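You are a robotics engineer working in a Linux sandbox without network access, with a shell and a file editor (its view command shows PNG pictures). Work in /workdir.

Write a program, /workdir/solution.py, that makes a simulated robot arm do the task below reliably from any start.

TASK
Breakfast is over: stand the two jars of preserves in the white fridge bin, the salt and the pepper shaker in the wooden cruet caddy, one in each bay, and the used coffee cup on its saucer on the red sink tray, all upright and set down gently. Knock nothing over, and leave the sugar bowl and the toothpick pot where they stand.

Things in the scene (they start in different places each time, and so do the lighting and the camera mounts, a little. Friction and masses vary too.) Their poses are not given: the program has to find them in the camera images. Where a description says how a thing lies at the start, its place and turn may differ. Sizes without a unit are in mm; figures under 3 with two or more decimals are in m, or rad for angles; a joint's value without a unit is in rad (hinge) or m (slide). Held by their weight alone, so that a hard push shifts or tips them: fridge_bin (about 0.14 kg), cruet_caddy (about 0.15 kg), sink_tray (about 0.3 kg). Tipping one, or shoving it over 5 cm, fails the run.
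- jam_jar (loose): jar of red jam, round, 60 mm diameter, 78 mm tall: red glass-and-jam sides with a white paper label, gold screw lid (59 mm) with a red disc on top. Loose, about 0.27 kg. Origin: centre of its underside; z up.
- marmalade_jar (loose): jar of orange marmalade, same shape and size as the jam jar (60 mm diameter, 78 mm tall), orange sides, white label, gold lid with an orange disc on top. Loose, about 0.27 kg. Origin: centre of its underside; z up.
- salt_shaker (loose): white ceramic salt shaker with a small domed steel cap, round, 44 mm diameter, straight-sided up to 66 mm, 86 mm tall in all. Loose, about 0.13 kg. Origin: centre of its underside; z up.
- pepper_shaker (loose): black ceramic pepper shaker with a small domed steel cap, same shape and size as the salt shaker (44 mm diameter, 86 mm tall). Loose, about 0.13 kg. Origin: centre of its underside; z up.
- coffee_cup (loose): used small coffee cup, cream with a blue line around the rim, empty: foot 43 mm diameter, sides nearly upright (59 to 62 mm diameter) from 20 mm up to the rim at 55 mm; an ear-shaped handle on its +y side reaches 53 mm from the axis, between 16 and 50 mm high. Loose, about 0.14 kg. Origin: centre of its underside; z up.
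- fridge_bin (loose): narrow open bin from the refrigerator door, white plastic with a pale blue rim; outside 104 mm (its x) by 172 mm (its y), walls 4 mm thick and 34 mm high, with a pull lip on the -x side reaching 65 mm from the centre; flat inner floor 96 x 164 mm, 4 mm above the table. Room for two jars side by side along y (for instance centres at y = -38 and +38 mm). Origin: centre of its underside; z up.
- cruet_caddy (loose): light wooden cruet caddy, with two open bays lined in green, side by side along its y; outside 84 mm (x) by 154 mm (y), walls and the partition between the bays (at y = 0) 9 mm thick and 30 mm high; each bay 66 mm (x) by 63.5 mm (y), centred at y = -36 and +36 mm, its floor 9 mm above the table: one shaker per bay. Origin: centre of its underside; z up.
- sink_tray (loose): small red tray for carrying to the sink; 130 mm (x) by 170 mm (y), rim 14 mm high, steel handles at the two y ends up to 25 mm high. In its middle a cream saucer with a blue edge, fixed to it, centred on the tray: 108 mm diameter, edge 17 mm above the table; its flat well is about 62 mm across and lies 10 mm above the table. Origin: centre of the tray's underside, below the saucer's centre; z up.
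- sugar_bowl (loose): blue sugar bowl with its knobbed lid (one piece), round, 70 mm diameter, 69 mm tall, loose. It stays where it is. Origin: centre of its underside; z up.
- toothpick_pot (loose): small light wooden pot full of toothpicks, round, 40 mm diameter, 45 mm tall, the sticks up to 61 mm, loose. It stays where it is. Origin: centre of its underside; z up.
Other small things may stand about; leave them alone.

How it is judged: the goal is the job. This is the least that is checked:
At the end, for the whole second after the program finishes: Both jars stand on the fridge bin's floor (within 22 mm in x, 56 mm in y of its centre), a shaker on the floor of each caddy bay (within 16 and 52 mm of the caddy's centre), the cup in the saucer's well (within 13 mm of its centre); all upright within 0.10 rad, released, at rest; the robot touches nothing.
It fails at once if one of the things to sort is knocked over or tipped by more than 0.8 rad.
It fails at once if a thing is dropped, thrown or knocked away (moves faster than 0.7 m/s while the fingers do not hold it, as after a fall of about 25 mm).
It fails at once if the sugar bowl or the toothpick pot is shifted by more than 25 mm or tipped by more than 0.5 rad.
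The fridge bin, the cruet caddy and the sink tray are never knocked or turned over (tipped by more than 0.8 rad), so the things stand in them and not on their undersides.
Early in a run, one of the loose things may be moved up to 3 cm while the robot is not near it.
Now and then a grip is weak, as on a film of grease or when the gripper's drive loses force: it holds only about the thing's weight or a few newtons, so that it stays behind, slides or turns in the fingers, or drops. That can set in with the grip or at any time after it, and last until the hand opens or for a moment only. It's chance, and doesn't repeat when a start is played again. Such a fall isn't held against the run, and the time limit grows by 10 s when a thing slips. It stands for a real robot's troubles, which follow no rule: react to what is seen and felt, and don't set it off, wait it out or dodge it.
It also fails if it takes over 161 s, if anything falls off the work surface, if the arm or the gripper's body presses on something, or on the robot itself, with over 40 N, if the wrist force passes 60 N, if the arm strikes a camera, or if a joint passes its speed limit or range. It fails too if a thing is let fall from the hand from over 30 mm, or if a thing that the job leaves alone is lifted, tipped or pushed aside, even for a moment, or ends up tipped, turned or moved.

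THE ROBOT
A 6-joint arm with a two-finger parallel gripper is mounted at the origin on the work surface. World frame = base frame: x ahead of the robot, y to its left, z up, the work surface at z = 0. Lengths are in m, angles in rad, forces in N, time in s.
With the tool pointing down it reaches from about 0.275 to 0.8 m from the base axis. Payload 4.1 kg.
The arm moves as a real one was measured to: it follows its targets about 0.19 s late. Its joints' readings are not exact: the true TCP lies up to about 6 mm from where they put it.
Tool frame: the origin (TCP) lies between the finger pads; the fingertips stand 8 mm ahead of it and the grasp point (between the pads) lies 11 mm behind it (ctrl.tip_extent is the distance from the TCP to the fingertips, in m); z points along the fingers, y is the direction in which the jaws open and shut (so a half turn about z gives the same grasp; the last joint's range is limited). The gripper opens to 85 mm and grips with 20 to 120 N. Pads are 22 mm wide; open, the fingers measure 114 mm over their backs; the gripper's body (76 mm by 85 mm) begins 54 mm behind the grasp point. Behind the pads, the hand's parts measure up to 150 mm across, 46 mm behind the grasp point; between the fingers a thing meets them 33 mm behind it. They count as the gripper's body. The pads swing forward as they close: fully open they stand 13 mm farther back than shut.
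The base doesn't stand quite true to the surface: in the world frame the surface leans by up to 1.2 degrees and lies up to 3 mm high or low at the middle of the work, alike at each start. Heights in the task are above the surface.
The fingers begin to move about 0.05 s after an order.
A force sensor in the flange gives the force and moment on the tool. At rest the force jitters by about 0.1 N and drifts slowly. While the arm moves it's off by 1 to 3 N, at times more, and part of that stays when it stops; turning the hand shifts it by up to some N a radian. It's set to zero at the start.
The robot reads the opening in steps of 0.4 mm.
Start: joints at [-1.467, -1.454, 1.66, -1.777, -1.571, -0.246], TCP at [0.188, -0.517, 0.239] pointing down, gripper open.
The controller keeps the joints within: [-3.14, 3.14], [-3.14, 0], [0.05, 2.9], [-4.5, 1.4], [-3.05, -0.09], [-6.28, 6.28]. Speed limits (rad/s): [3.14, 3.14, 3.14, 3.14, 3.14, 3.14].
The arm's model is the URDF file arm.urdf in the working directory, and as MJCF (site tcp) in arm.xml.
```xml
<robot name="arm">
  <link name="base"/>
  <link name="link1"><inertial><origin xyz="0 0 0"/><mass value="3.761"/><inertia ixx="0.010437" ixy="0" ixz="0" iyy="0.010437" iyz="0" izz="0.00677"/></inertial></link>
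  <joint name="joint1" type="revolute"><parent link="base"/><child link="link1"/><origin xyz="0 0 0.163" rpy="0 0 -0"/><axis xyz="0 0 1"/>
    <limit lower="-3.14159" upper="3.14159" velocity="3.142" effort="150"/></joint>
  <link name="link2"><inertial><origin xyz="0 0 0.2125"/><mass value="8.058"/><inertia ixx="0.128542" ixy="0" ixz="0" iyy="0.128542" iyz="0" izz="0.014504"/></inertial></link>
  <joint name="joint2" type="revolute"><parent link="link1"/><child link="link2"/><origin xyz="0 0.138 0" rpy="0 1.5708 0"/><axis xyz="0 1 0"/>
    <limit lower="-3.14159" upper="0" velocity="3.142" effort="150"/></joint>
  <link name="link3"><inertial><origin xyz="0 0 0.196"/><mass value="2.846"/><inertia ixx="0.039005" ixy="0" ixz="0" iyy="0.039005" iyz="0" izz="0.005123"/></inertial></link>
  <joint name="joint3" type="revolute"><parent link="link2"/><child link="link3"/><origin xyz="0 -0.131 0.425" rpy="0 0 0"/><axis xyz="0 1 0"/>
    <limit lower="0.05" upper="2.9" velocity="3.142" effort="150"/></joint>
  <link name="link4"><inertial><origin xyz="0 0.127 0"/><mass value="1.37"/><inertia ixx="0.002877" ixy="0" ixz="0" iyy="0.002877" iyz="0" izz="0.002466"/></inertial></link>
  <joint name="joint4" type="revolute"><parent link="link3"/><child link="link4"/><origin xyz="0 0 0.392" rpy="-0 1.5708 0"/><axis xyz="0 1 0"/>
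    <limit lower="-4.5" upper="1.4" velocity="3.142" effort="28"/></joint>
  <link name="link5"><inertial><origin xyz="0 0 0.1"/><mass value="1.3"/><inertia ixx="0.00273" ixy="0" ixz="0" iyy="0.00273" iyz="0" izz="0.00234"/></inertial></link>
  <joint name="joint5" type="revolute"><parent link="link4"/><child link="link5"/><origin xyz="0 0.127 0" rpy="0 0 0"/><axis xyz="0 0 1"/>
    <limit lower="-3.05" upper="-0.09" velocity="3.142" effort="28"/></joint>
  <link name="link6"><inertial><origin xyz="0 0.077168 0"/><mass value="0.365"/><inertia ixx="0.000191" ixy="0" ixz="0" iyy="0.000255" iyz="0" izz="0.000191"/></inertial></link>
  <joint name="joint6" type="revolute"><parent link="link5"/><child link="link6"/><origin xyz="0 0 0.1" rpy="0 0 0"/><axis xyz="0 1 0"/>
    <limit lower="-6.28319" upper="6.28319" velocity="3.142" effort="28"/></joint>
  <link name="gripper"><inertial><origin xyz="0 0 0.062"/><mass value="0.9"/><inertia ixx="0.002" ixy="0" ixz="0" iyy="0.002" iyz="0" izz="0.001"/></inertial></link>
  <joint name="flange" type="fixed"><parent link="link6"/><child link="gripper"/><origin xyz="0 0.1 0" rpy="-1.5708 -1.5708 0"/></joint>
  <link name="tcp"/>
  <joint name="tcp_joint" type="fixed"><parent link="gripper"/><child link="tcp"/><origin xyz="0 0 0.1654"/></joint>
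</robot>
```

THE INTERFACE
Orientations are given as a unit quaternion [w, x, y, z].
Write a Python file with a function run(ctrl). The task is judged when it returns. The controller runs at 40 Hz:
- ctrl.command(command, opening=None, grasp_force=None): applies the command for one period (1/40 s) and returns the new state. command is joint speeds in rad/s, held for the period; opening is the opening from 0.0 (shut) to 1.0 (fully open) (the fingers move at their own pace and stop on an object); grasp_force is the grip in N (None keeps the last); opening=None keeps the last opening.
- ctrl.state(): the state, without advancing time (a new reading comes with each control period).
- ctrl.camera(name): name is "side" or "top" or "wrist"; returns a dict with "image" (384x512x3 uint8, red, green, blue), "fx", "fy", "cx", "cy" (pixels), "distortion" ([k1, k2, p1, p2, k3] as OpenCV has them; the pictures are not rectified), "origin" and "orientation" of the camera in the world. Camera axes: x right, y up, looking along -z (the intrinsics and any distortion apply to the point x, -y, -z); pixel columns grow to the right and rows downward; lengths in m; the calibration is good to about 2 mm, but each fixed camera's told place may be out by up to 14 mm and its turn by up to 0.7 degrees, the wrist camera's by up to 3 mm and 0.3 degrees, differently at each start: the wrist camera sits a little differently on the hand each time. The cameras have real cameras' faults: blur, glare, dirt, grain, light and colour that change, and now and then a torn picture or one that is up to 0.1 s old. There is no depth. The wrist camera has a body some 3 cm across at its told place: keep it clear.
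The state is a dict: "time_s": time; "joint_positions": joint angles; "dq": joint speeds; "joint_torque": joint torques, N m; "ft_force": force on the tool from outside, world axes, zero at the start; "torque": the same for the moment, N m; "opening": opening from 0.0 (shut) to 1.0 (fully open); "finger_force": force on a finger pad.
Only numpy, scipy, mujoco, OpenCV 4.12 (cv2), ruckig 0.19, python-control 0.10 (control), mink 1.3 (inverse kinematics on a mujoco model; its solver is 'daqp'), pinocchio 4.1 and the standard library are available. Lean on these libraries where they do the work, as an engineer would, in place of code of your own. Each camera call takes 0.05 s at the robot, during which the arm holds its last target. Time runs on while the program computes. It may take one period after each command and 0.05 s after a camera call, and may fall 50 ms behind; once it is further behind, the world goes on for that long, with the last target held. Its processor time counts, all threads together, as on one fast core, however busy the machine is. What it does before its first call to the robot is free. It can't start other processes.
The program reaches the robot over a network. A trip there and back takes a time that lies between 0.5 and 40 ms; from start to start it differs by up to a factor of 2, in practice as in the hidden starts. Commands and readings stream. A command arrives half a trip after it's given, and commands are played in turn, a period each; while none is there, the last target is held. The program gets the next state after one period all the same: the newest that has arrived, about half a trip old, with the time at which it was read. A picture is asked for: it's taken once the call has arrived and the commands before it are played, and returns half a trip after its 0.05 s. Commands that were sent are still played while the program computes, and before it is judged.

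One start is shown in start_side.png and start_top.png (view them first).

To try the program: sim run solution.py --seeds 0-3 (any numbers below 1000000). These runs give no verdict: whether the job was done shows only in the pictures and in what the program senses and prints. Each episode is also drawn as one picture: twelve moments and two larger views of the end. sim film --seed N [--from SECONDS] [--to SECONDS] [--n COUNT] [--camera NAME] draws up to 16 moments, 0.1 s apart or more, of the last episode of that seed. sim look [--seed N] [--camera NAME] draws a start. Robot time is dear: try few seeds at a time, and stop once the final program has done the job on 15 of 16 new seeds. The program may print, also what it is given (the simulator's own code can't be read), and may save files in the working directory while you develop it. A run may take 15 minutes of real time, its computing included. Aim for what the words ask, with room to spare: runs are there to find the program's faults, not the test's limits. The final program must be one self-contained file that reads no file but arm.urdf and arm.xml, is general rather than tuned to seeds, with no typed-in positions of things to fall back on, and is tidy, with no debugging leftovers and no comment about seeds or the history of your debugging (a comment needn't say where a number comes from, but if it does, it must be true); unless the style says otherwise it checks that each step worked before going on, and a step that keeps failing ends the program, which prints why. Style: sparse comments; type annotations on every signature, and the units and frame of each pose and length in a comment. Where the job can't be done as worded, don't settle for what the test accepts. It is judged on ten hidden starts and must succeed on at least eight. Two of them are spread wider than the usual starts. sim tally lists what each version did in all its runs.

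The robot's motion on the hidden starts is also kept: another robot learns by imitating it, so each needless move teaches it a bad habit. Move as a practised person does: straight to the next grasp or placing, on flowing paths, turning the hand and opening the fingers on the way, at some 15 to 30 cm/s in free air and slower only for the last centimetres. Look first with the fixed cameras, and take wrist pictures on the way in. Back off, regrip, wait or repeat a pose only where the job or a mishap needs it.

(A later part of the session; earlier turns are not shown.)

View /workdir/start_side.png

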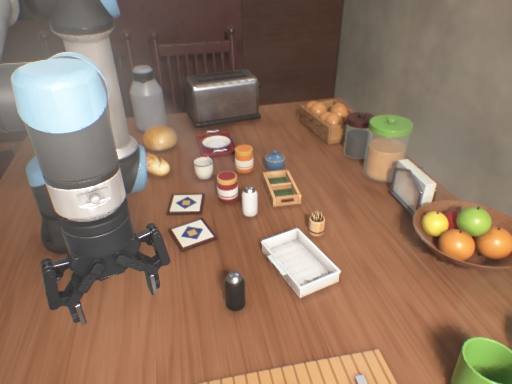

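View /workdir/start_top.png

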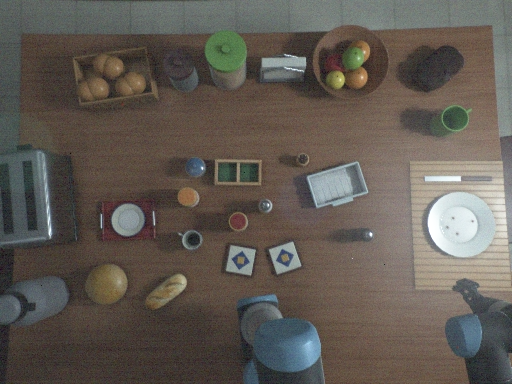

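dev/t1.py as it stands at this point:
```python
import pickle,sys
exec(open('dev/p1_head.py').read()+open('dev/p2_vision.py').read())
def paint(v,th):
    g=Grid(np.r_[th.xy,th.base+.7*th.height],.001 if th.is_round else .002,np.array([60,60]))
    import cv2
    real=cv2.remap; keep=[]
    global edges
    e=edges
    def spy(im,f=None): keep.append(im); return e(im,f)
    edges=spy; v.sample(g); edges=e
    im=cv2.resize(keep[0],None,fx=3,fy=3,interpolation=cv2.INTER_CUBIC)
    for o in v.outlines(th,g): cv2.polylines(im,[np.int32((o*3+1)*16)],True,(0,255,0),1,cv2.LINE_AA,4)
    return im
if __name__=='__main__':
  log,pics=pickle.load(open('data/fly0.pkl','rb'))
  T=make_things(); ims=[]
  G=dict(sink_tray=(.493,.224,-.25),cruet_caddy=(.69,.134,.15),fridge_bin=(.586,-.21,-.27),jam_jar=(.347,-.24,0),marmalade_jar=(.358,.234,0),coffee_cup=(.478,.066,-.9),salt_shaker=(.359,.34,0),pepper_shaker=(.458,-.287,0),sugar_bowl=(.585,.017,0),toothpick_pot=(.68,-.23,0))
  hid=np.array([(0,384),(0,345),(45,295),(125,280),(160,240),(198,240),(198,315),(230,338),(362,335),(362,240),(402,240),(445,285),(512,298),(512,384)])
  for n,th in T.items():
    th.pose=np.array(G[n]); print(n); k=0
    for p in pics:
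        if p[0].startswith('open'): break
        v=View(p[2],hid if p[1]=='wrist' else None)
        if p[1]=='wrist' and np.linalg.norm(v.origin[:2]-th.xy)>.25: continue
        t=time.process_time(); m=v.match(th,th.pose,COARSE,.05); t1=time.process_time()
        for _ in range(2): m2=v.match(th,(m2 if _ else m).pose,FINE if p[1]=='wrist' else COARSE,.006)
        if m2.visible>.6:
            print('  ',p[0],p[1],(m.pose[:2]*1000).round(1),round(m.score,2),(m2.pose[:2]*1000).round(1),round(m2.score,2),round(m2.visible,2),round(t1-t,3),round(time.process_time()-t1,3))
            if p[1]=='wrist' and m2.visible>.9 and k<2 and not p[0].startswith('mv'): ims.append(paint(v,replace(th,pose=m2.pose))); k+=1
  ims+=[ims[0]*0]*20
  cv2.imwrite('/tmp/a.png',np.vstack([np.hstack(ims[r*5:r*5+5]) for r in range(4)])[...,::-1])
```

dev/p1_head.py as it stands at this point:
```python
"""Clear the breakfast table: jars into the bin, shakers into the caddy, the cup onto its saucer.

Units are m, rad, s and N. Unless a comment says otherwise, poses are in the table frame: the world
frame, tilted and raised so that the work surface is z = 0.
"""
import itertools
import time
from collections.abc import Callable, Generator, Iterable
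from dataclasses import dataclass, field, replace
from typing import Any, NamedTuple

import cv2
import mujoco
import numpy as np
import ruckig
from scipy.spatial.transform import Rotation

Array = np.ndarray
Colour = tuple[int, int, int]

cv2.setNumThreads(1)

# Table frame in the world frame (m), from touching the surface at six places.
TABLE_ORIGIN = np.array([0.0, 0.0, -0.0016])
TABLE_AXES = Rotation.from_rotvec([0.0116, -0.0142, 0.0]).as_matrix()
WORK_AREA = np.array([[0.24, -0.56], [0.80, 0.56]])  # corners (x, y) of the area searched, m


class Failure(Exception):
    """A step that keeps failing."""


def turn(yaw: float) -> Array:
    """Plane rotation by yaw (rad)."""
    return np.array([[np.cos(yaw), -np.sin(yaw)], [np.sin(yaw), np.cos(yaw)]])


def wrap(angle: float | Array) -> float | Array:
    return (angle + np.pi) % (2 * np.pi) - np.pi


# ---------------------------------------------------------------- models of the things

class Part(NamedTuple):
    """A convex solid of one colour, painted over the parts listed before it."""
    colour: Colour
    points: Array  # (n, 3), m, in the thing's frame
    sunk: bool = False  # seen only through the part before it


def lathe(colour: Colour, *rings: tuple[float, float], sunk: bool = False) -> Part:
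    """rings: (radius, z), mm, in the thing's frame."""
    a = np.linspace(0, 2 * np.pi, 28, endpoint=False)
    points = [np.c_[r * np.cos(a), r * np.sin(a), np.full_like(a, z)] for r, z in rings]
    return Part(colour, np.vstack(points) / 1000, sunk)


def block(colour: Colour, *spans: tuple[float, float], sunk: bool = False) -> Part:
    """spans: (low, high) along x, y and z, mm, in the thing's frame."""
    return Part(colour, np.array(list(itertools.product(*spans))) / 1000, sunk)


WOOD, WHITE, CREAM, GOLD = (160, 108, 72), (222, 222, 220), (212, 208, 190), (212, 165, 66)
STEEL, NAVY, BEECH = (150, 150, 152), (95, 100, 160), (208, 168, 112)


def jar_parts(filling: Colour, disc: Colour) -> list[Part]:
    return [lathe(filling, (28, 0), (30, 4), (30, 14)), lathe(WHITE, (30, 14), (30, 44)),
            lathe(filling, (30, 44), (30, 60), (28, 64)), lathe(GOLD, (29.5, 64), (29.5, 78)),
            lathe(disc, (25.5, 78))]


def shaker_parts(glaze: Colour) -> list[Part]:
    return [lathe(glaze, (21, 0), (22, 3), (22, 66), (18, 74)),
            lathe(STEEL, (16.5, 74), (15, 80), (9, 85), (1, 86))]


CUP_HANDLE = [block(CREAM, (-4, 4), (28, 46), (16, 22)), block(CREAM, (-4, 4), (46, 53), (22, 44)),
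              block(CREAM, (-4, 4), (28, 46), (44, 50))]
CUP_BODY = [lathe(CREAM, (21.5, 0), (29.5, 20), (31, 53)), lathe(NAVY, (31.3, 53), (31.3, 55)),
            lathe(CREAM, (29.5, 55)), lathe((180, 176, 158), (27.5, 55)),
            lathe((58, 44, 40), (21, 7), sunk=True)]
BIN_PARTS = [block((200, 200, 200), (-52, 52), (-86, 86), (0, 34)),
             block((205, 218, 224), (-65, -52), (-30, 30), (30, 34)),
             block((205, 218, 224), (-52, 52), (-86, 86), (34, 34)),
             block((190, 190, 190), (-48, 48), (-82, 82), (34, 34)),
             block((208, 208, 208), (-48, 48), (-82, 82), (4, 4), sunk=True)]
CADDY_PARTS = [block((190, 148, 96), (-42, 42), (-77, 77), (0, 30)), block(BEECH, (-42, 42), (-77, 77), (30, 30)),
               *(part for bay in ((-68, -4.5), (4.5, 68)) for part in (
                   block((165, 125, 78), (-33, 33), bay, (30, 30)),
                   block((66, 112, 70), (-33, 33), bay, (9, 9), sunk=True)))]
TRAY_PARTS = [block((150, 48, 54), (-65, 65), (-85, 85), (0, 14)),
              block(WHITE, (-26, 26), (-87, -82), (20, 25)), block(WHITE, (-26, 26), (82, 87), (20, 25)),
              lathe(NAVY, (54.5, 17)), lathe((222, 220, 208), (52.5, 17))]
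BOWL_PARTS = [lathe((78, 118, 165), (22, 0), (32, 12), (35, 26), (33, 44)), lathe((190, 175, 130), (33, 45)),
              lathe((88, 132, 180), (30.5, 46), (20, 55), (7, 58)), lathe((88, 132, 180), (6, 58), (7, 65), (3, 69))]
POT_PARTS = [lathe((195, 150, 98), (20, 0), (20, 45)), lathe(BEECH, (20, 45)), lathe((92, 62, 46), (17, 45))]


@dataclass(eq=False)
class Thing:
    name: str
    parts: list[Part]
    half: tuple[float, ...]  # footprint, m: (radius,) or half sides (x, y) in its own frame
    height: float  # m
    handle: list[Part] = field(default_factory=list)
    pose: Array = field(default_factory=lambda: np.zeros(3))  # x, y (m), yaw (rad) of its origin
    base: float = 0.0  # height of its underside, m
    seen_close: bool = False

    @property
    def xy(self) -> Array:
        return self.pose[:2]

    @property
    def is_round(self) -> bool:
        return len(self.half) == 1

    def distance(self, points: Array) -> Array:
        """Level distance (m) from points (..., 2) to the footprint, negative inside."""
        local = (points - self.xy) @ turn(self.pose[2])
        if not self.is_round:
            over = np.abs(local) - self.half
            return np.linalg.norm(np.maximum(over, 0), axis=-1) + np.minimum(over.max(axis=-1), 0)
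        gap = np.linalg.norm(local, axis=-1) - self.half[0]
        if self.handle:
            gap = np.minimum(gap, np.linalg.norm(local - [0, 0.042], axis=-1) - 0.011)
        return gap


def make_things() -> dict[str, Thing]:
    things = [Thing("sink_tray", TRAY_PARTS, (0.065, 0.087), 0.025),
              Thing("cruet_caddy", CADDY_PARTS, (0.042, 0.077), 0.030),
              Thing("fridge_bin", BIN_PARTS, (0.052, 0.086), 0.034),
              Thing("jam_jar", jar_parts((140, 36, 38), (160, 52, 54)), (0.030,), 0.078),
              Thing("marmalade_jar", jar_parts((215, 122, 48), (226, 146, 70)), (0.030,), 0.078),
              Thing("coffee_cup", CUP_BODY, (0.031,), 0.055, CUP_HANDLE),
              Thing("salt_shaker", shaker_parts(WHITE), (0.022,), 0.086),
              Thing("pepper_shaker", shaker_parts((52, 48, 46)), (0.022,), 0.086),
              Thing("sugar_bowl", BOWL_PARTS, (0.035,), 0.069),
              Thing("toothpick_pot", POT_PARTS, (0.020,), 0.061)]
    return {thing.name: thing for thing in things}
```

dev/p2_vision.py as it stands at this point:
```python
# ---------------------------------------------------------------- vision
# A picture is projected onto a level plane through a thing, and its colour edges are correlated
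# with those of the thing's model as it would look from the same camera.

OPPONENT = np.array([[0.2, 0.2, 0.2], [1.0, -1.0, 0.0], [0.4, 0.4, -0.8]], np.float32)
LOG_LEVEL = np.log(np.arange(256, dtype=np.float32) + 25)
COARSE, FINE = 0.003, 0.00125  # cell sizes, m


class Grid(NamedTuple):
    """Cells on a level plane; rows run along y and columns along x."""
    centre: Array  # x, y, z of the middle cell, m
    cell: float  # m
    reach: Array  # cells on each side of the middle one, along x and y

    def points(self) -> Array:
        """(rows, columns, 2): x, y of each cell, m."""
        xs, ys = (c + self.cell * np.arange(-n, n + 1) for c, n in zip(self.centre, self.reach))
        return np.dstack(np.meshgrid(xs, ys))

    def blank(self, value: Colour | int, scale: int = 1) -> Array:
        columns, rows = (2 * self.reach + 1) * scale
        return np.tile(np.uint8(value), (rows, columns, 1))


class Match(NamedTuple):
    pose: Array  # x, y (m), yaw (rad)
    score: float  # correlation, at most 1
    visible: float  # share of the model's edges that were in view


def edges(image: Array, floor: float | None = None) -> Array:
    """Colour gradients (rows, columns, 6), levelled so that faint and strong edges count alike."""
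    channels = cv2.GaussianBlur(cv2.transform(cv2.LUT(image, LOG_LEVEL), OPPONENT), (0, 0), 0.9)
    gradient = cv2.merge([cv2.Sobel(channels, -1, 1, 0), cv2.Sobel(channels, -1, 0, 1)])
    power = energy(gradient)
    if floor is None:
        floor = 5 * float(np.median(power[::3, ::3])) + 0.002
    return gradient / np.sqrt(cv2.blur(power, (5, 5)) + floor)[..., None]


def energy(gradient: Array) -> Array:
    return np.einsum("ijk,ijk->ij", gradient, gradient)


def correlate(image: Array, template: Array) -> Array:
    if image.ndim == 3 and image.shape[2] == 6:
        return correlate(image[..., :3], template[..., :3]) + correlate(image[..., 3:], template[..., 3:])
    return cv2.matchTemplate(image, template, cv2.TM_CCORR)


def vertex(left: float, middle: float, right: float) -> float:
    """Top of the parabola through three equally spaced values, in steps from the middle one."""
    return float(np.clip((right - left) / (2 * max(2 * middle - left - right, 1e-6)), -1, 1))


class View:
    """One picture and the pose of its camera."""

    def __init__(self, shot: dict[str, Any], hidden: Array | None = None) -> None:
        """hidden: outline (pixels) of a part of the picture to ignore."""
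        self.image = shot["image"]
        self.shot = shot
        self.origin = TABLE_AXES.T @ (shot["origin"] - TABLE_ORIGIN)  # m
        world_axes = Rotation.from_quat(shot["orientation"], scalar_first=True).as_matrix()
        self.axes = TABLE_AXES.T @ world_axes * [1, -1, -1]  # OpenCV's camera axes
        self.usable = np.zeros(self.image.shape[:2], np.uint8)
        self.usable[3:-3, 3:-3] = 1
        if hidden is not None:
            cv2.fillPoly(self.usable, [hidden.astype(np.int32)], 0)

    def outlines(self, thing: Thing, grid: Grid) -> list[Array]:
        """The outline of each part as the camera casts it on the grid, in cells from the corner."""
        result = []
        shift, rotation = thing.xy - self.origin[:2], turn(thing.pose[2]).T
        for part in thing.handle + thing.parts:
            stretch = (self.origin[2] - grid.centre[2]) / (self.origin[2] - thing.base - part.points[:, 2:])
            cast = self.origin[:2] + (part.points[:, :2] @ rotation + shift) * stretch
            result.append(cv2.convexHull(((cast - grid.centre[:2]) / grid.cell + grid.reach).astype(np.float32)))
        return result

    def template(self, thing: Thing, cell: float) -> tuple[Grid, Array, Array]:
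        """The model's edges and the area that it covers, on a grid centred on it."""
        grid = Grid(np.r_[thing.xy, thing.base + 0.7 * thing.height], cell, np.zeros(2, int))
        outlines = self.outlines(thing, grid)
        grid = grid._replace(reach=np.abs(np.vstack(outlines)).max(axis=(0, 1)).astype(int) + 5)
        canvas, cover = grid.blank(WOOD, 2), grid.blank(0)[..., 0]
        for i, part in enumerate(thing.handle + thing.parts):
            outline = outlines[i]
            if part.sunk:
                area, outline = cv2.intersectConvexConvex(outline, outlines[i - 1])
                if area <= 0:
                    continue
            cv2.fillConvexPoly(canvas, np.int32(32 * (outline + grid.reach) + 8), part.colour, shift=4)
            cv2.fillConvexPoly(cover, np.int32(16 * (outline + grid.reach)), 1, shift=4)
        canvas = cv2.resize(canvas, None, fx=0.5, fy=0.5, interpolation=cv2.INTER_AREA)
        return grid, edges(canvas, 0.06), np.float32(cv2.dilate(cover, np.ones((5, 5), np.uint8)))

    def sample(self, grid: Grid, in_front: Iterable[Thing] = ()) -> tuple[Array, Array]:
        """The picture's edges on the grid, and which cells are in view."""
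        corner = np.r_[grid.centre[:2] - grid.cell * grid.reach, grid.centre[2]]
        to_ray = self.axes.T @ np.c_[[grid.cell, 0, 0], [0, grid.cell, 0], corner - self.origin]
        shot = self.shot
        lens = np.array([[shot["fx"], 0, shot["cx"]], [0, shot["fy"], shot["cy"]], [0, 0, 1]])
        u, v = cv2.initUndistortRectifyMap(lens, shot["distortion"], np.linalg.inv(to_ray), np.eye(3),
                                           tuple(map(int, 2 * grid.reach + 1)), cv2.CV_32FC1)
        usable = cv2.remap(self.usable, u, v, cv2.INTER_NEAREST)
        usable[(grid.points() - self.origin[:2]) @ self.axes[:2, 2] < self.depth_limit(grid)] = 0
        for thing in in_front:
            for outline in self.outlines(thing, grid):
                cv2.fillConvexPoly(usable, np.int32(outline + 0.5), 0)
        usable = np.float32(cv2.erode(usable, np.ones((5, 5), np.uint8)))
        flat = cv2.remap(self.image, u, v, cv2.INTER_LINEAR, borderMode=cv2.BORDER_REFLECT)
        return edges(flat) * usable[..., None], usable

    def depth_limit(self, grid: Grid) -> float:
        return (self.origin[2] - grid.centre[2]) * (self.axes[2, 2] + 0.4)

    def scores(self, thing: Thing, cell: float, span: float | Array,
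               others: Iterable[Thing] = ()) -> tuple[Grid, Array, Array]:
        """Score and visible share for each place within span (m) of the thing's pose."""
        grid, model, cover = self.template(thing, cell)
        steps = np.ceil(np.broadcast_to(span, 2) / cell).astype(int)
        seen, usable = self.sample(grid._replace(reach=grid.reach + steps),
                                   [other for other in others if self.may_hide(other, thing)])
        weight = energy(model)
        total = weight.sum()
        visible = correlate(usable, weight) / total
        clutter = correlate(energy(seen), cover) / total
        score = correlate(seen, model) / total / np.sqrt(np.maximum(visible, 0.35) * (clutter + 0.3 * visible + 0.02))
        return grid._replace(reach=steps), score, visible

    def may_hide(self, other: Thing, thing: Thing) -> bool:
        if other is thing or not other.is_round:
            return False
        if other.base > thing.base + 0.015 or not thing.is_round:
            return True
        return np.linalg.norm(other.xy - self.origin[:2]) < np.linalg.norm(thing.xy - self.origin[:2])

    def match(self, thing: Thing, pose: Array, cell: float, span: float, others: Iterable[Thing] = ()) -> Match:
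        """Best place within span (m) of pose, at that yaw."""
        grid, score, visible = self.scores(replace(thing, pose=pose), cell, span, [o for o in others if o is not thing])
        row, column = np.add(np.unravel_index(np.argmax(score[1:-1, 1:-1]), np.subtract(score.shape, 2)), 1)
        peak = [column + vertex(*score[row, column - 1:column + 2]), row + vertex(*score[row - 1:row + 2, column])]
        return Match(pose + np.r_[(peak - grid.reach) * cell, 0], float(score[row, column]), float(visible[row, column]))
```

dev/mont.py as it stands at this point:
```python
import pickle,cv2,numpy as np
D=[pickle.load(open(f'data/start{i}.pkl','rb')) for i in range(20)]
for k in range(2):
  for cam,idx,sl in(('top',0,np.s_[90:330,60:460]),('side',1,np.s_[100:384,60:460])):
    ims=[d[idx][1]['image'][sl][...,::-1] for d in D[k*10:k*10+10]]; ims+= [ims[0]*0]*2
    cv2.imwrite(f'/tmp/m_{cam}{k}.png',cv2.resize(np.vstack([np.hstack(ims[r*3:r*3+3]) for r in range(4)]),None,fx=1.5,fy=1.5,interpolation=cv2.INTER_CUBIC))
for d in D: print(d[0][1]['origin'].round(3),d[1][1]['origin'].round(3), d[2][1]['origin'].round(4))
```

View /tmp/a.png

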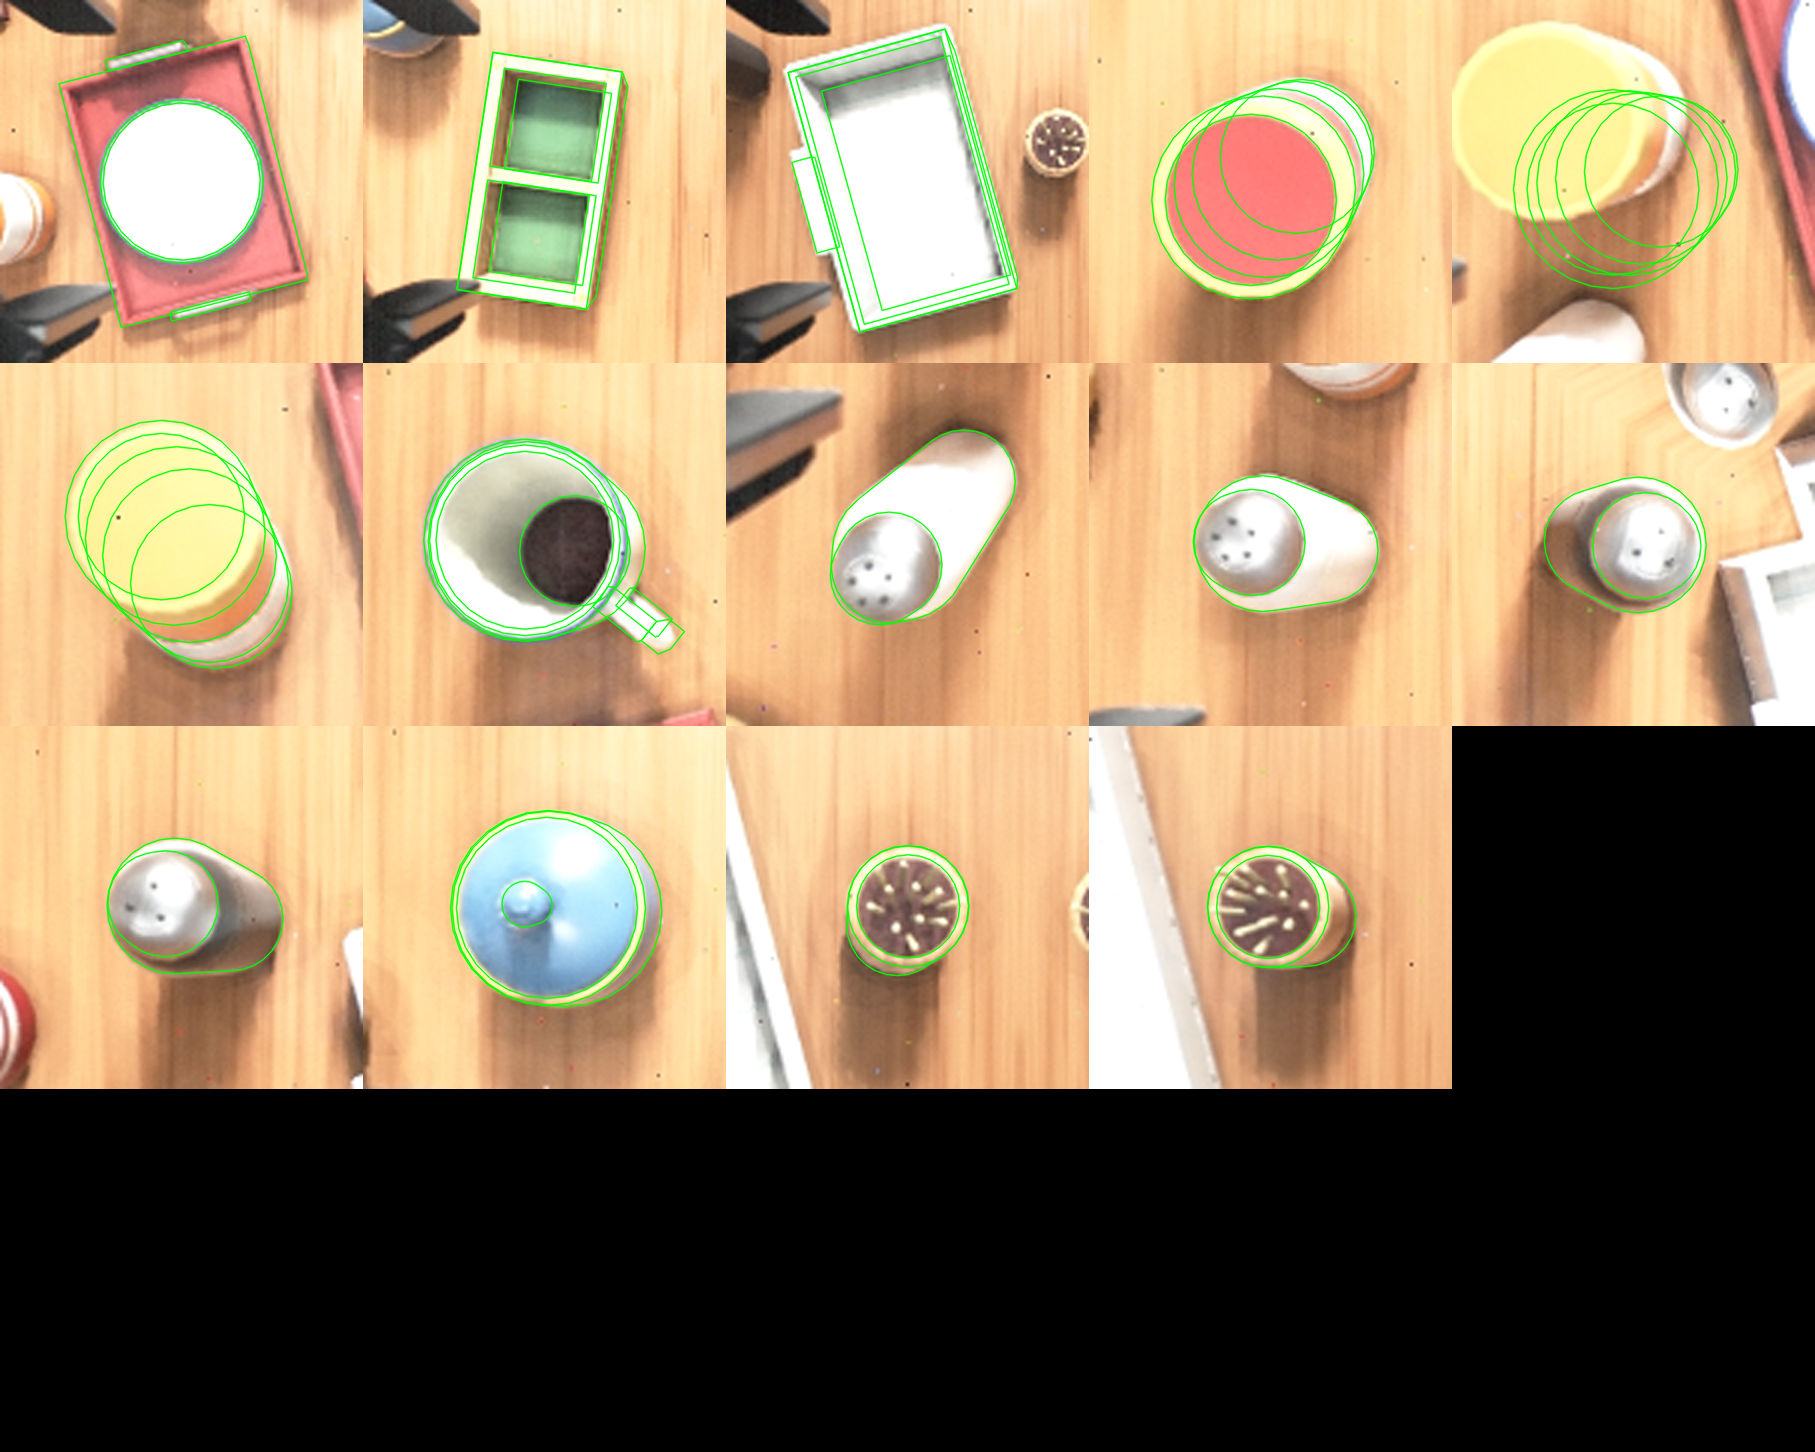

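```bash
cd /workdir; cat > dev/t2.py <<'E'
exec(open('dev/t1.py').read().split("if __name__")[0])
import cProfile,pstats
D=pickle.load(open('data/start1.pkl','rb')); v=View(D[1][1]); T=make_things()
def f():
  for i in range(20):
    v.match(T['jam_jar'],np.array([.4,0,0]),.003,.05); v.match(T['fridge_bin'],np.array([.4,0,0]),.003,.05)
cProfile.run('f()','/tmp/p'); pstats.Stats('/tmp/p').sort_stats('tottime').print_stats(16)
E
python dev/t2.py | tail -24
```

```text
         17784 function calls (17704 primitive calls) in 0.625 seconds

   Ordered by: internal time
   List reduced from 151 to 16 due to restriction <16>

   ncalls  tottime  percall  cumtime  percall filename:lineno(function)
      160    0.395    0.002    0.395    0.002 {matchTemplate}
       40    0.017    0.000    0.111    0.003 <string>:243(sample)
      160    0.017    0.000    0.017    0.000 {built-in method numpy._core._multiarray_umath.c_einsum}
       80    0.015    0.000    0.074    0.001 <string>:176(edges)
       40    0.013    0.000    0.018    0.000 <string>:216(outlines)
       80    0.013    0.000    0.013    0.000 {merge}
       40    0.011    0.000    0.077    0.002 <string>:226(template)
       80    0.010    0.000    0.010    0.000 {GaussianBlur}
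       40    0.010    0.000    0.625    0.016 <string>:284(match)
       80    0.009    0.000    0.009    0.000 {remap}
      160    0.007    0.000    0.007    0.000 {Sobel}
      160    0.007    0.000    0.007    0.000 {method 'repeat' of 'numpy.ndarray' objects}
       40    0.006    0.000    0.605    0.015 <string>:263(scores)
      400    0.005    0.000    0.005    0.000 {fillConvexPoly}
       40    0.004    0.000    0.004    0.000 {initUndistortRectifyMap}
```

```bash
cd /workdir; python - <<'E'
s=open('dev/p1_head.py').read()
s=s.replace("from scipy.spatial","from scipy import fft\nfrom scipy.spatial")
s=s.replace("block((205, 218, 224), (-65, -52), (-30, 30), (30, 34))","block((205, 218, 224), (-65, -52), (-33, 33), (29, 33))")
s=s.replace("block((205, 218, 224), (-52, 52), (-86, 86), (34, 34))","block((205, 218, 224), (-53.2, 53.2), (-87.2, 87.2), (33, 35))")
open('dev/p1_head.py','w').write(s)
E
cat > dev/p2_vision.py <<'E'
# ---------------------------------------------------------------- vision
# A picture is projected onto a level plane through a thing, and its colour edges are correlated
# with those of the thing's model as it would look from the same camera.

OPPONENT = np.array([[0.2, 0.2, 0.2], [1.0, -1.0, 0.0], [0.4, 0.4, -0.8]], np.float32)
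LOG_LEVEL = np.log(np.arange(256, dtype=np.float32) + 25)
Job = Generator[None, None, Any]  # a computation that yields between its steps


class Grid(NamedTuple):
    """Cells on a level plane; rows run along y and columns along x."""
    centre: Array  # x, y, z of the middle cell, m
    cell: float  # m
    reach: Array  # cells on each side of the middle one, along x and y

    def points(self) -> Array:
        """(rows, columns, 2): x, y of each cell, m."""
        xs, ys = (c + self.cell * np.arange(-n, n + 1) for c, n in zip(self.centre, self.reach))
        return np.dstack(np.meshgrid(xs, ys))


class Match(NamedTuple):
    pose: Array  # x, y (m), yaw (rad)
    score: float  # correlation, at most 1
    visible: float = 1.0  # share of the model's edges that were in view


def edges(image: Array, floor: float | None = None) -> Array:
    """Colour gradients (6, rows, columns), levelled so that faint and strong edges count alike."""
    channels = cv2.GaussianBlur(cv2.transform(cv2.LUT(image, LOG_LEVEL), OPPONENT), (0, 0), 0.9)
    gradient = np.array([cv2.Sobel(c, -1, dx, 1 - dx) for c in cv2.split(channels) for dx in (0, 1)])
    power = energy(gradient)
    if floor is None:
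        floor = 5 * float(np.median(power[::3, ::3])) + 0.002
    return gradient / np.sqrt(cv2.blur(power, (5, 5)) + floor)


def energy(gradient: Array) -> Array:
    return np.square(gradient).sum(axis=0)


def correlate(image: Array, template: Array) -> Array:
    """Sum of products over all channels, for each place of the template inside the image."""
    size = [fft.next_fast_len(n, real=True) for n in image.shape[1:]]
    product = (fft.rfft2(image, size) * fft.rfft2(template, size).conj()).sum(axis=0)
    rows, columns = np.subtract(image.shape[1:], template.shape[1:]) + 1
    return fft.irfft2(product, size)[:rows, :columns]


def vertex(left: float, middle: float, right: float) -> float:
    """Top of the parabola through three equally spaced values, in steps from the middle one."""
    return float(np.clip((right - left) / (2 * max(2 * middle - left - right, 1e-6)), -1, 1))


class View:
    """One picture and the pose of its camera."""

    def __init__(self, shot: dict[str, Any], hidden: Array | None = None) -> None:
        """hidden: outline (pixels) of a part of the picture to ignore."""
        self.image = shot["image"]
        self.lens = np.array([[shot["fx"], 0, shot["cx"]], [0, shot["fy"], shot["cy"]], [0, 0, 1]])
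        self.distortion = shot["distortion"]
        self.origin = TABLE_AXES.T @ (shot["origin"] - TABLE_ORIGIN)  # m
        world_axes = Rotation.from_quat(shot["orientation"], scalar_first=True).as_matrix()
        self.axes = TABLE_AXES.T @ world_axes * [1, -1, -1]  # OpenCV's camera axes
        self.usable = np.zeros(self.image.shape[:2], np.uint8)
        self.usable[3:-3, 3:-3] = 1
        if hidden is not None:
            cv2.fillPoly(self.usable, [hidden.astype(np.int32)], 0)
        # Most of a picture is table: its colour tells the exposure, and so which colours saturate.
        wood = np.median(self.image[::8, ::8][self.usable[::8, ::8] > 0], axis=0)
        self.gain = max(wood[1] / WOOD[1], 0.5) ** 0.85

    def covers(self, point: Array) -> bool:
        """Whether point (x, y, z in m) is in the usable part of the picture."""
        ray = self.lens @ self.axes.T @ (point - self.origin)
        u, v = ray[:2] / max(ray[2], 1e-6)
        return 0 <= u < self.usable.shape[1] and 0 <= v < self.usable.shape[0] and bool(self.usable[int(v), int(u)])

    def outlines(self, thing: Thing, grid: Grid) -> list[Array]:
        """The outline of each part as the camera casts it on the grid, in cells from the middle."""
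        result = []
        shift, rotation = thing.xy - self.origin[:2], turn(thing.pose[2]).T
        for part in thing.handle + thing.parts:
            stretch = (self.origin[2] - grid.centre[2]) / (self.origin[2] - thing.base - part.points[:, 2:])
            cast = self.origin[:2] + (part.points[:, :2] @ rotation + shift) * stretch
            result.append(cv2.convexHull(np.float32((cast - grid.centre[:2]) / grid.cell)))
        return result

    def template(self, thing: Thing, cell: float) -> tuple[Grid, Array, Array]:
        """The model's edges and the area that it covers, on a grid centred on it."""
        grid = Grid(np.r_[thing.xy, thing.base + 0.7 * thing.height], cell, np.zeros(2, int))
        outlines = self.outlines(thing, grid)
        grid = grid._replace(reach=np.abs(np.vstack(outlines)).max(axis=(0, 1)).astype(int) + 4)
        columns, rows = 2 * grid.reach + 1
        cover = np.zeros((rows, columns), np.uint8)
        canvas = np.full((2 * rows, 2 * columns, 3), np.minimum(self.gain * np.array(WOOD), 255), np.uint8)
        for i, part in enumerate(thing.handle + thing.parts):
            outline = outlines[i]
            if part.sunk:
                area, outline = cv2.intersectConvexConvex(outline, outlines[i - 1])
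                if area <= 0:
                    continue
            corners = outline + grid.reach
            cv2.fillConvexPoly(canvas, np.int32(32 * corners + 8), [self.gain * c for c in part.colour], shift=4)
            cv2.fillConvexPoly(cover, np.int32(16 * corners), 1, shift=4)
        canvas = cv2.resize(canvas, (columns, rows), interpolation=cv2.INTER_AREA)
        return grid, edges(canvas, 0.06), np.float32(cv2.dilate(cover, np.ones((5, 5), np.uint8)))

    def sample(self, grid: Grid, in_front: Iterable[Thing] = ()) -> tuple[Array, Array]:
        """The picture's edges on the grid, and which cells are in view."""
        corner = np.r_[grid.centre[:2] - grid.cell * grid.reach, grid.centre[2]]
        to_ray = self.axes.T @ np.c_[[grid.cell, 0, 0], [0, grid.cell, 0], corner - self.origin]
        u, v = cv2.initUndistortRectifyMap(self.lens, self.distortion, np.linalg.inv(to_ray), np.eye(3),
                                           (2 * grid.reach + 1).tolist(), cv2.CV_32FC1)
        usable = cv2.remap(self.usable, u, v, cv2.INTER_NEAREST)
        rays = np.dstack([grid.points(), np.full(u.shape, corner[2])]) - self.origin
        usable[rays @ self.axes[:, 2] < 0.65 * np.linalg.norm(rays, axis=2)] = 0  # beyond the lens model
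        for thing in in_front:
            for outline in self.outlines(thing, grid):
                cv2.fillConvexPoly(usable, np.int32(outline + grid.reach + 0.5), 0)
        usable = np.float32(cv2.erode(usable, np.ones((5, 5), np.uint8)))
        flat = cv2.remap(self.image, u, v, cv2.INTER_LINEAR, borderMode=cv2.BORDER_REFLECT)
        return edges(flat) * usable, usable

    def hides(self, other: Thing, thing: Thing) -> bool:
        """Whether other may stand between the camera and thing."""
        if other.name == thing.name or not other.is_round or np.linalg.norm(other.xy - thing.xy) > 0.25:
            return False
        if other.base > thing.base + 0.015 or not thing.is_round:
            return True
        return bool(np.linalg.norm(other.xy - self.origin[:2]) < np.linalg.norm(thing.xy - self.origin[:2]))

    def scores(self, thing: Thing, cell: float, span: float | Array,
               others: Iterable[Thing] = ()) -> tuple[Grid, Array, Array]:
        """Score and visible share for each place within span (m) of the thing's pose."""
        grid, model, cover = self.template(thing, cell)
        steps = np.ceil(np.broadcast_to(span, 2) / cell).astype(int)
        seen, usable = self.sample(grid._replace(reach=grid.reach + steps),
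                                   [other for other in others if self.hides(other, thing)])
        weight = energy(model)
        visible = correlate(usable[None], weight[None]) / weight.sum()
        clutter = correlate(energy(seen)[None], cover[None]) / weight.sum()
        norm = weight.sum() * np.sqrt(np.maximum(visible, 0.35) * (clutter + 0.3 * visible + 0.02))
        return grid._replace(reach=steps), correlate(seen, model) / norm, visible

    def match(self, thing: Thing, pose: Array, cell: float, span: float, others: Iterable[Thing] = ()) -> Match:
        """Best place within span (m) of pose, at that yaw."""
        grid, score, visible = self.scores(replace(thing, pose=pose), cell, span, others)
        inner = score[1:-1, 1:-1]
        row, column = np.add(np.unravel_index(np.argmax(inner), inner.shape), 1)
        peak = [column + vertex(*score[row, column - 1:column + 2]), row + vertex(*score[row - 1:row + 2, column])]
        return Match(pose + np.r_[(peak - grid.reach) * cell, 0], float(score[row, column]), float(visible[row, column]))

    def match_yaw(self, thing: Thing, pose: Array, cell: float, step: float, others: Iterable[Thing] = ()) -> Job:
        """Climbs from pose to the best yaw, in steps of step (rad); returns a Match."""
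        tried: dict[int, Match] = {}
        best = 0
        while len(tried) < 9 and (todo := [k for k in (best, best - 1, best + 1) if k not in tried]):
            for k in todo:
                start = tried[best].pose[:2] if tried else pose[:2]
                tried[k] = self.match(thing, np.r_[start, pose[2] + k * step], cell, 4 * cell, others)
                yield
            best = max(tried, key=lambda k: tried[k].score)
        if best - 1 not in tried or best + 1 not in tried:
            return tried[best]
        part = vertex(*(tried[best + k].score for k in (-1, 0, 1)))
        beside = tried[best + (1 if part > 0 else -1)]
        return tried[best]._replace(pose=tried[best].pose + abs(part) * (beside.pose - tried[best].pose))

    def handle_yaw(self, thing: Thing, pose: Array, cell: float, others: Iterable[Thing] = ()) -> tuple[Array, Array]:
        """Yaws (rad) all round, and how well the handle's outer end fits the picture at each."""
        grid = Grid(np.r_[pose[:2], thing.base + 0.047], cell, np.full(2, int(0.07 / cell)))
        seen, _ = self.sample(grid, [other for other in others if self.hides(other, thing)])
        yaws = np.linspace(-np.pi, np.pi, 72, endpoint=False)
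        along = np.c_[-np.sin(yaws), np.cos(yaws)]
        across = along @ turn(np.pi / 2).T
        contrast = OPPONENT @ (LOG_LEVEL[list(CREAM)] - LOG_LEVEL[list(WOOD)])
        rise_y, rise_x = np.tensordot(contrast / np.linalg.norm(contrast), seen.reshape(3, 2, *seen.shape[1:]), 1)
        fit = np.zeros(len(yaws))
        for radius, side in itertools.product((0.038, 0.042, 0.046, 0.050), (-1, 1)):
            u, v = np.float32((radius * along + side * 0.0045 * across) / cell + grid.reach).T
            rise = np.hstack([cv2.remap(r, u, v, cv2.INTER_LINEAR) for r in (rise_x, rise_y)])
            fit -= side * np.sum(rise * across, axis=1) / 8
        return yaws, fit

    def search(self, thing: Thing) -> list[Array]:
        """The likeliest poses anywhere in the work area."""
        size = WORK_AREA[1] - WORK_AREA[0]
        counts = np.ceil(size * thing.height / (0.02 * self.origin[2])).astype(int)  # tiles of like perspective
        yaws = [0.0] if thing.is_round else np.arange(-6, 6) * np.pi / 12
        cell = 0.004 if thing.is_round else 0.007
        peaks = []
        for tile, yaw in itertools.product(np.ndindex(*counts), yaws):
            centre = WORK_AREA[0] + size * (np.array(tile) + 0.5) / counts
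            grid, score, _ = self.scores(replace(thing, pose=np.r_[centre, yaw], handle=[]), cell, size / counts / 2)
            is_peak = (score == cv2.dilate(score, np.ones((7, 7), np.uint8))) & (score > 0.15)
            peaks += [Match(np.r_[xy, yaw], s) for xy, s in zip(grid.points()[is_peak], score[is_peak])]
        poses: list[Array] = []
        for peak in sorted(peaks, key=lambda peak: -peak.score):
            if all(np.linalg.norm(peak.pose[:2] - pose[:2]) > 0.035 for pose in poses):
                poses.append(peak.pose)
                if len(poses) == (4 if thing.is_round else 2):
                    break
        return poses


def finish(job: Job) -> Any:
    """Runs a job to its end and returns its result."""
    try:
        while True:
            next(job)
    except StopIteration as end:
        return end.value


class Sighting(NamedTuple):
    """A place where a thing may be, as each of the two fixed cameras sees it."""
    thing: Thing
    top: Match
    side: Match

    @property
    def score(self) -> float:
        return self.top.score + self.side.score


def sightings(thing: Thing, top: View, side: View, finder: View, offset: Array, span: float) -> list[Sighting]:
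    """Searches one view and checks in the other; offset: side's x, y, yaw less top's, good to span (m)."""
    model = replace(thing, handle=[])
    result = []
    for pose in finder.search(thing):
        if thing.is_round:
            first = finder.match(model, pose, 0.003, 0.009)
        else:
            first = finish(finder.match_yaw(model, pose, 0.004, 0.08))
        if finder is top:
            result.append(Sighting(thing, first, side.match(model, first.pose + offset, 0.004, span)))
        else:
            result.append(Sighting(thing, top.match(model, first.pose - offset, 0.004, span), first))
    return result


def assign(candidates: list[Sighting], offset: Array) -> dict[Thing, Sighting]:
    """Gives each thing its best sighting, and each place to one thing; offset as in sightings."""
    chosen: dict[Thing, Sighting] = {}
    for sighting in sorted(candidates, key=lambda s: -s.score - (0 if s.thing.is_round else 0.3)):
        thing, top, side = sighting
        pose = top.pose + 0.3 * offset if top.score > min(0.3, side.score) else side.pose - 0.7 * offset
        if thing not in chosen and all(o.distance(pose[:2]) > 0.5 * thing.half[0] or (o.is_round and not thing.is_round)
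                                       for o in chosen):
            thing.pose = pose
            chosen[thing] = sighting
    return chosen


def survey(top: View, side: View, things: list[Thing]) -> None:
    """Sets the pose of every thing from the fixed cameras."""
    offset = np.zeros(3)
    candidates = [s for thing in things if not thing.is_round for s in sightings(thing, top, side, top, offset, 0.05)]
    shifts = [s.side.pose - s.top.pose for s in assign(candidates, offset).values()]
    offset = np.median(shifts, axis=0) if shifts else offset
    candidates += [s for thing in things if thing.is_round for s in sightings(thing, top, side, top, offset, 0.02)]
    chosen = assign(candidates, offset)
    for thing in things:
        if thing not in chosen or chosen[thing].score < 0.7:
            candidates += sightings(thing, top, side, side, offset, 0.02)
            chosen = assign(candidates, offset)
    for thing in things:
        if thing not in chosen:
            raise Failure(f"the {thing.name} is nowhere to be seen")
        if thing.handle:
            yaws, fit = top.handle_yaw(thing, chosen[thing].top.pose, 0.002)
            thing.pose[2] = yaws[np.argmax(fit)]
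    DEBUG(chosen, candidates, offset)


E
cat > dev/t3.py <<'E'
import pickle,sys
exec(open('dev/p1_head.py').read()+open('dev/p2_vision.py').read())
def DEBUG(*a):
    global G; G=a
def one(i):
    D=pickle.load(open(f'data/start{i}.pkl','rb'))
    av=lambda ks: View(dict(D[ks[0]][1],image=np.uint8(np.median([D[k][1]['image'] for k in ks],0))))
    top,side=av((0,3,5)),av((1,4,6)); T=make_things(); t=time.process_time(); survey(top,side,list(T.values())); t=time.process_time()-t
    ch,cand,off=G; s=f'{i:2} {t:.1f}s {(off[:2]*1000).round()} '
    im=cv2.resize(top.image,None,fx=2,fy=2,interpolation=cv2.INTER_CUBIC)
    for th in T.values():
        alt=max([c.score for c in cand if c.thing is th and np.linalg.norm(c.top.pose[:2]-ch[th].top.pose[:2])>.03]+[0])
        s+=f'{th.name[:3]} {ch[th].top.score*100:.0f}+{ch[th].side.score*100:.0f}/{alt*100:.0f} '
        pr=lambda p:(cv2.projectPoints((np.array([p])-top.origin)@top.axes,np.zeros(3),np.zeros(3),top.lens,top.distortion)[0].ravel()*2).astype(int)
        xy=th.xy-.3*off[:2]; a=pr([*xy,th.height]); cv2.putText(im,th.name[:3],a+[12,22],0,.5,(0,0,255),1); cv2.circle(im,a,2,(0,255,0),-1)
        if th.handle or not th.is_round: cv2.line(im,a,pr([*(xy+turn(th.pose[2])@[0,.07]),th.height]),(0,255,0))
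    return s,im[200:580,200:840]
from multiprocessing import Pool
R=Pool(4).map(one,range(20))
for s,_ in R: print(s)
for k in range(2): cv2.imwrite(f'/tmp/s{k}.png',np.vstack([np.hstack([R[min(19,k*12+r*3+c)][1] for c in range(3)]) for r in range(4-k)])[...,::-1])
E
OMP_NUM_THREADS=1 python dev/t3.py
```

View /tmp/s0.png

View /tmp/s1.png

```text
multiprocessing.pool.RemoteTraceback: 
"""
Traceback (most recent call last):
  File "/workdir/dev/t3.py", line 8, in one
    top,side=av((0,3,5)),av((1,4,6)); T=make_things(); t=time.process_time(); survey(top,side,list(T.values())); t=time.process_time()-t
                                                                              ~~~~~~^^^^^^^^^^^^^^^^^^^^^^^^^^^
  File "<string>", line 416, in survey
Failure: the toothpick_pot is nowhere to be seen
"""

The above exception was the direct cause of the following exception:

Traceback (most recent call last):
  File "/workdir/dev/t3.py", line 19, in <module>
    R=Pool(4).map(one,range(20))
Failure: the toothpick_pot is nowhere to be seen
```

```text
The path /tmp/s0.png does not exist. Please provide a valid path.
```

```text
The path /tmp/s1.png does not exist. Please provide a valid path.
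```

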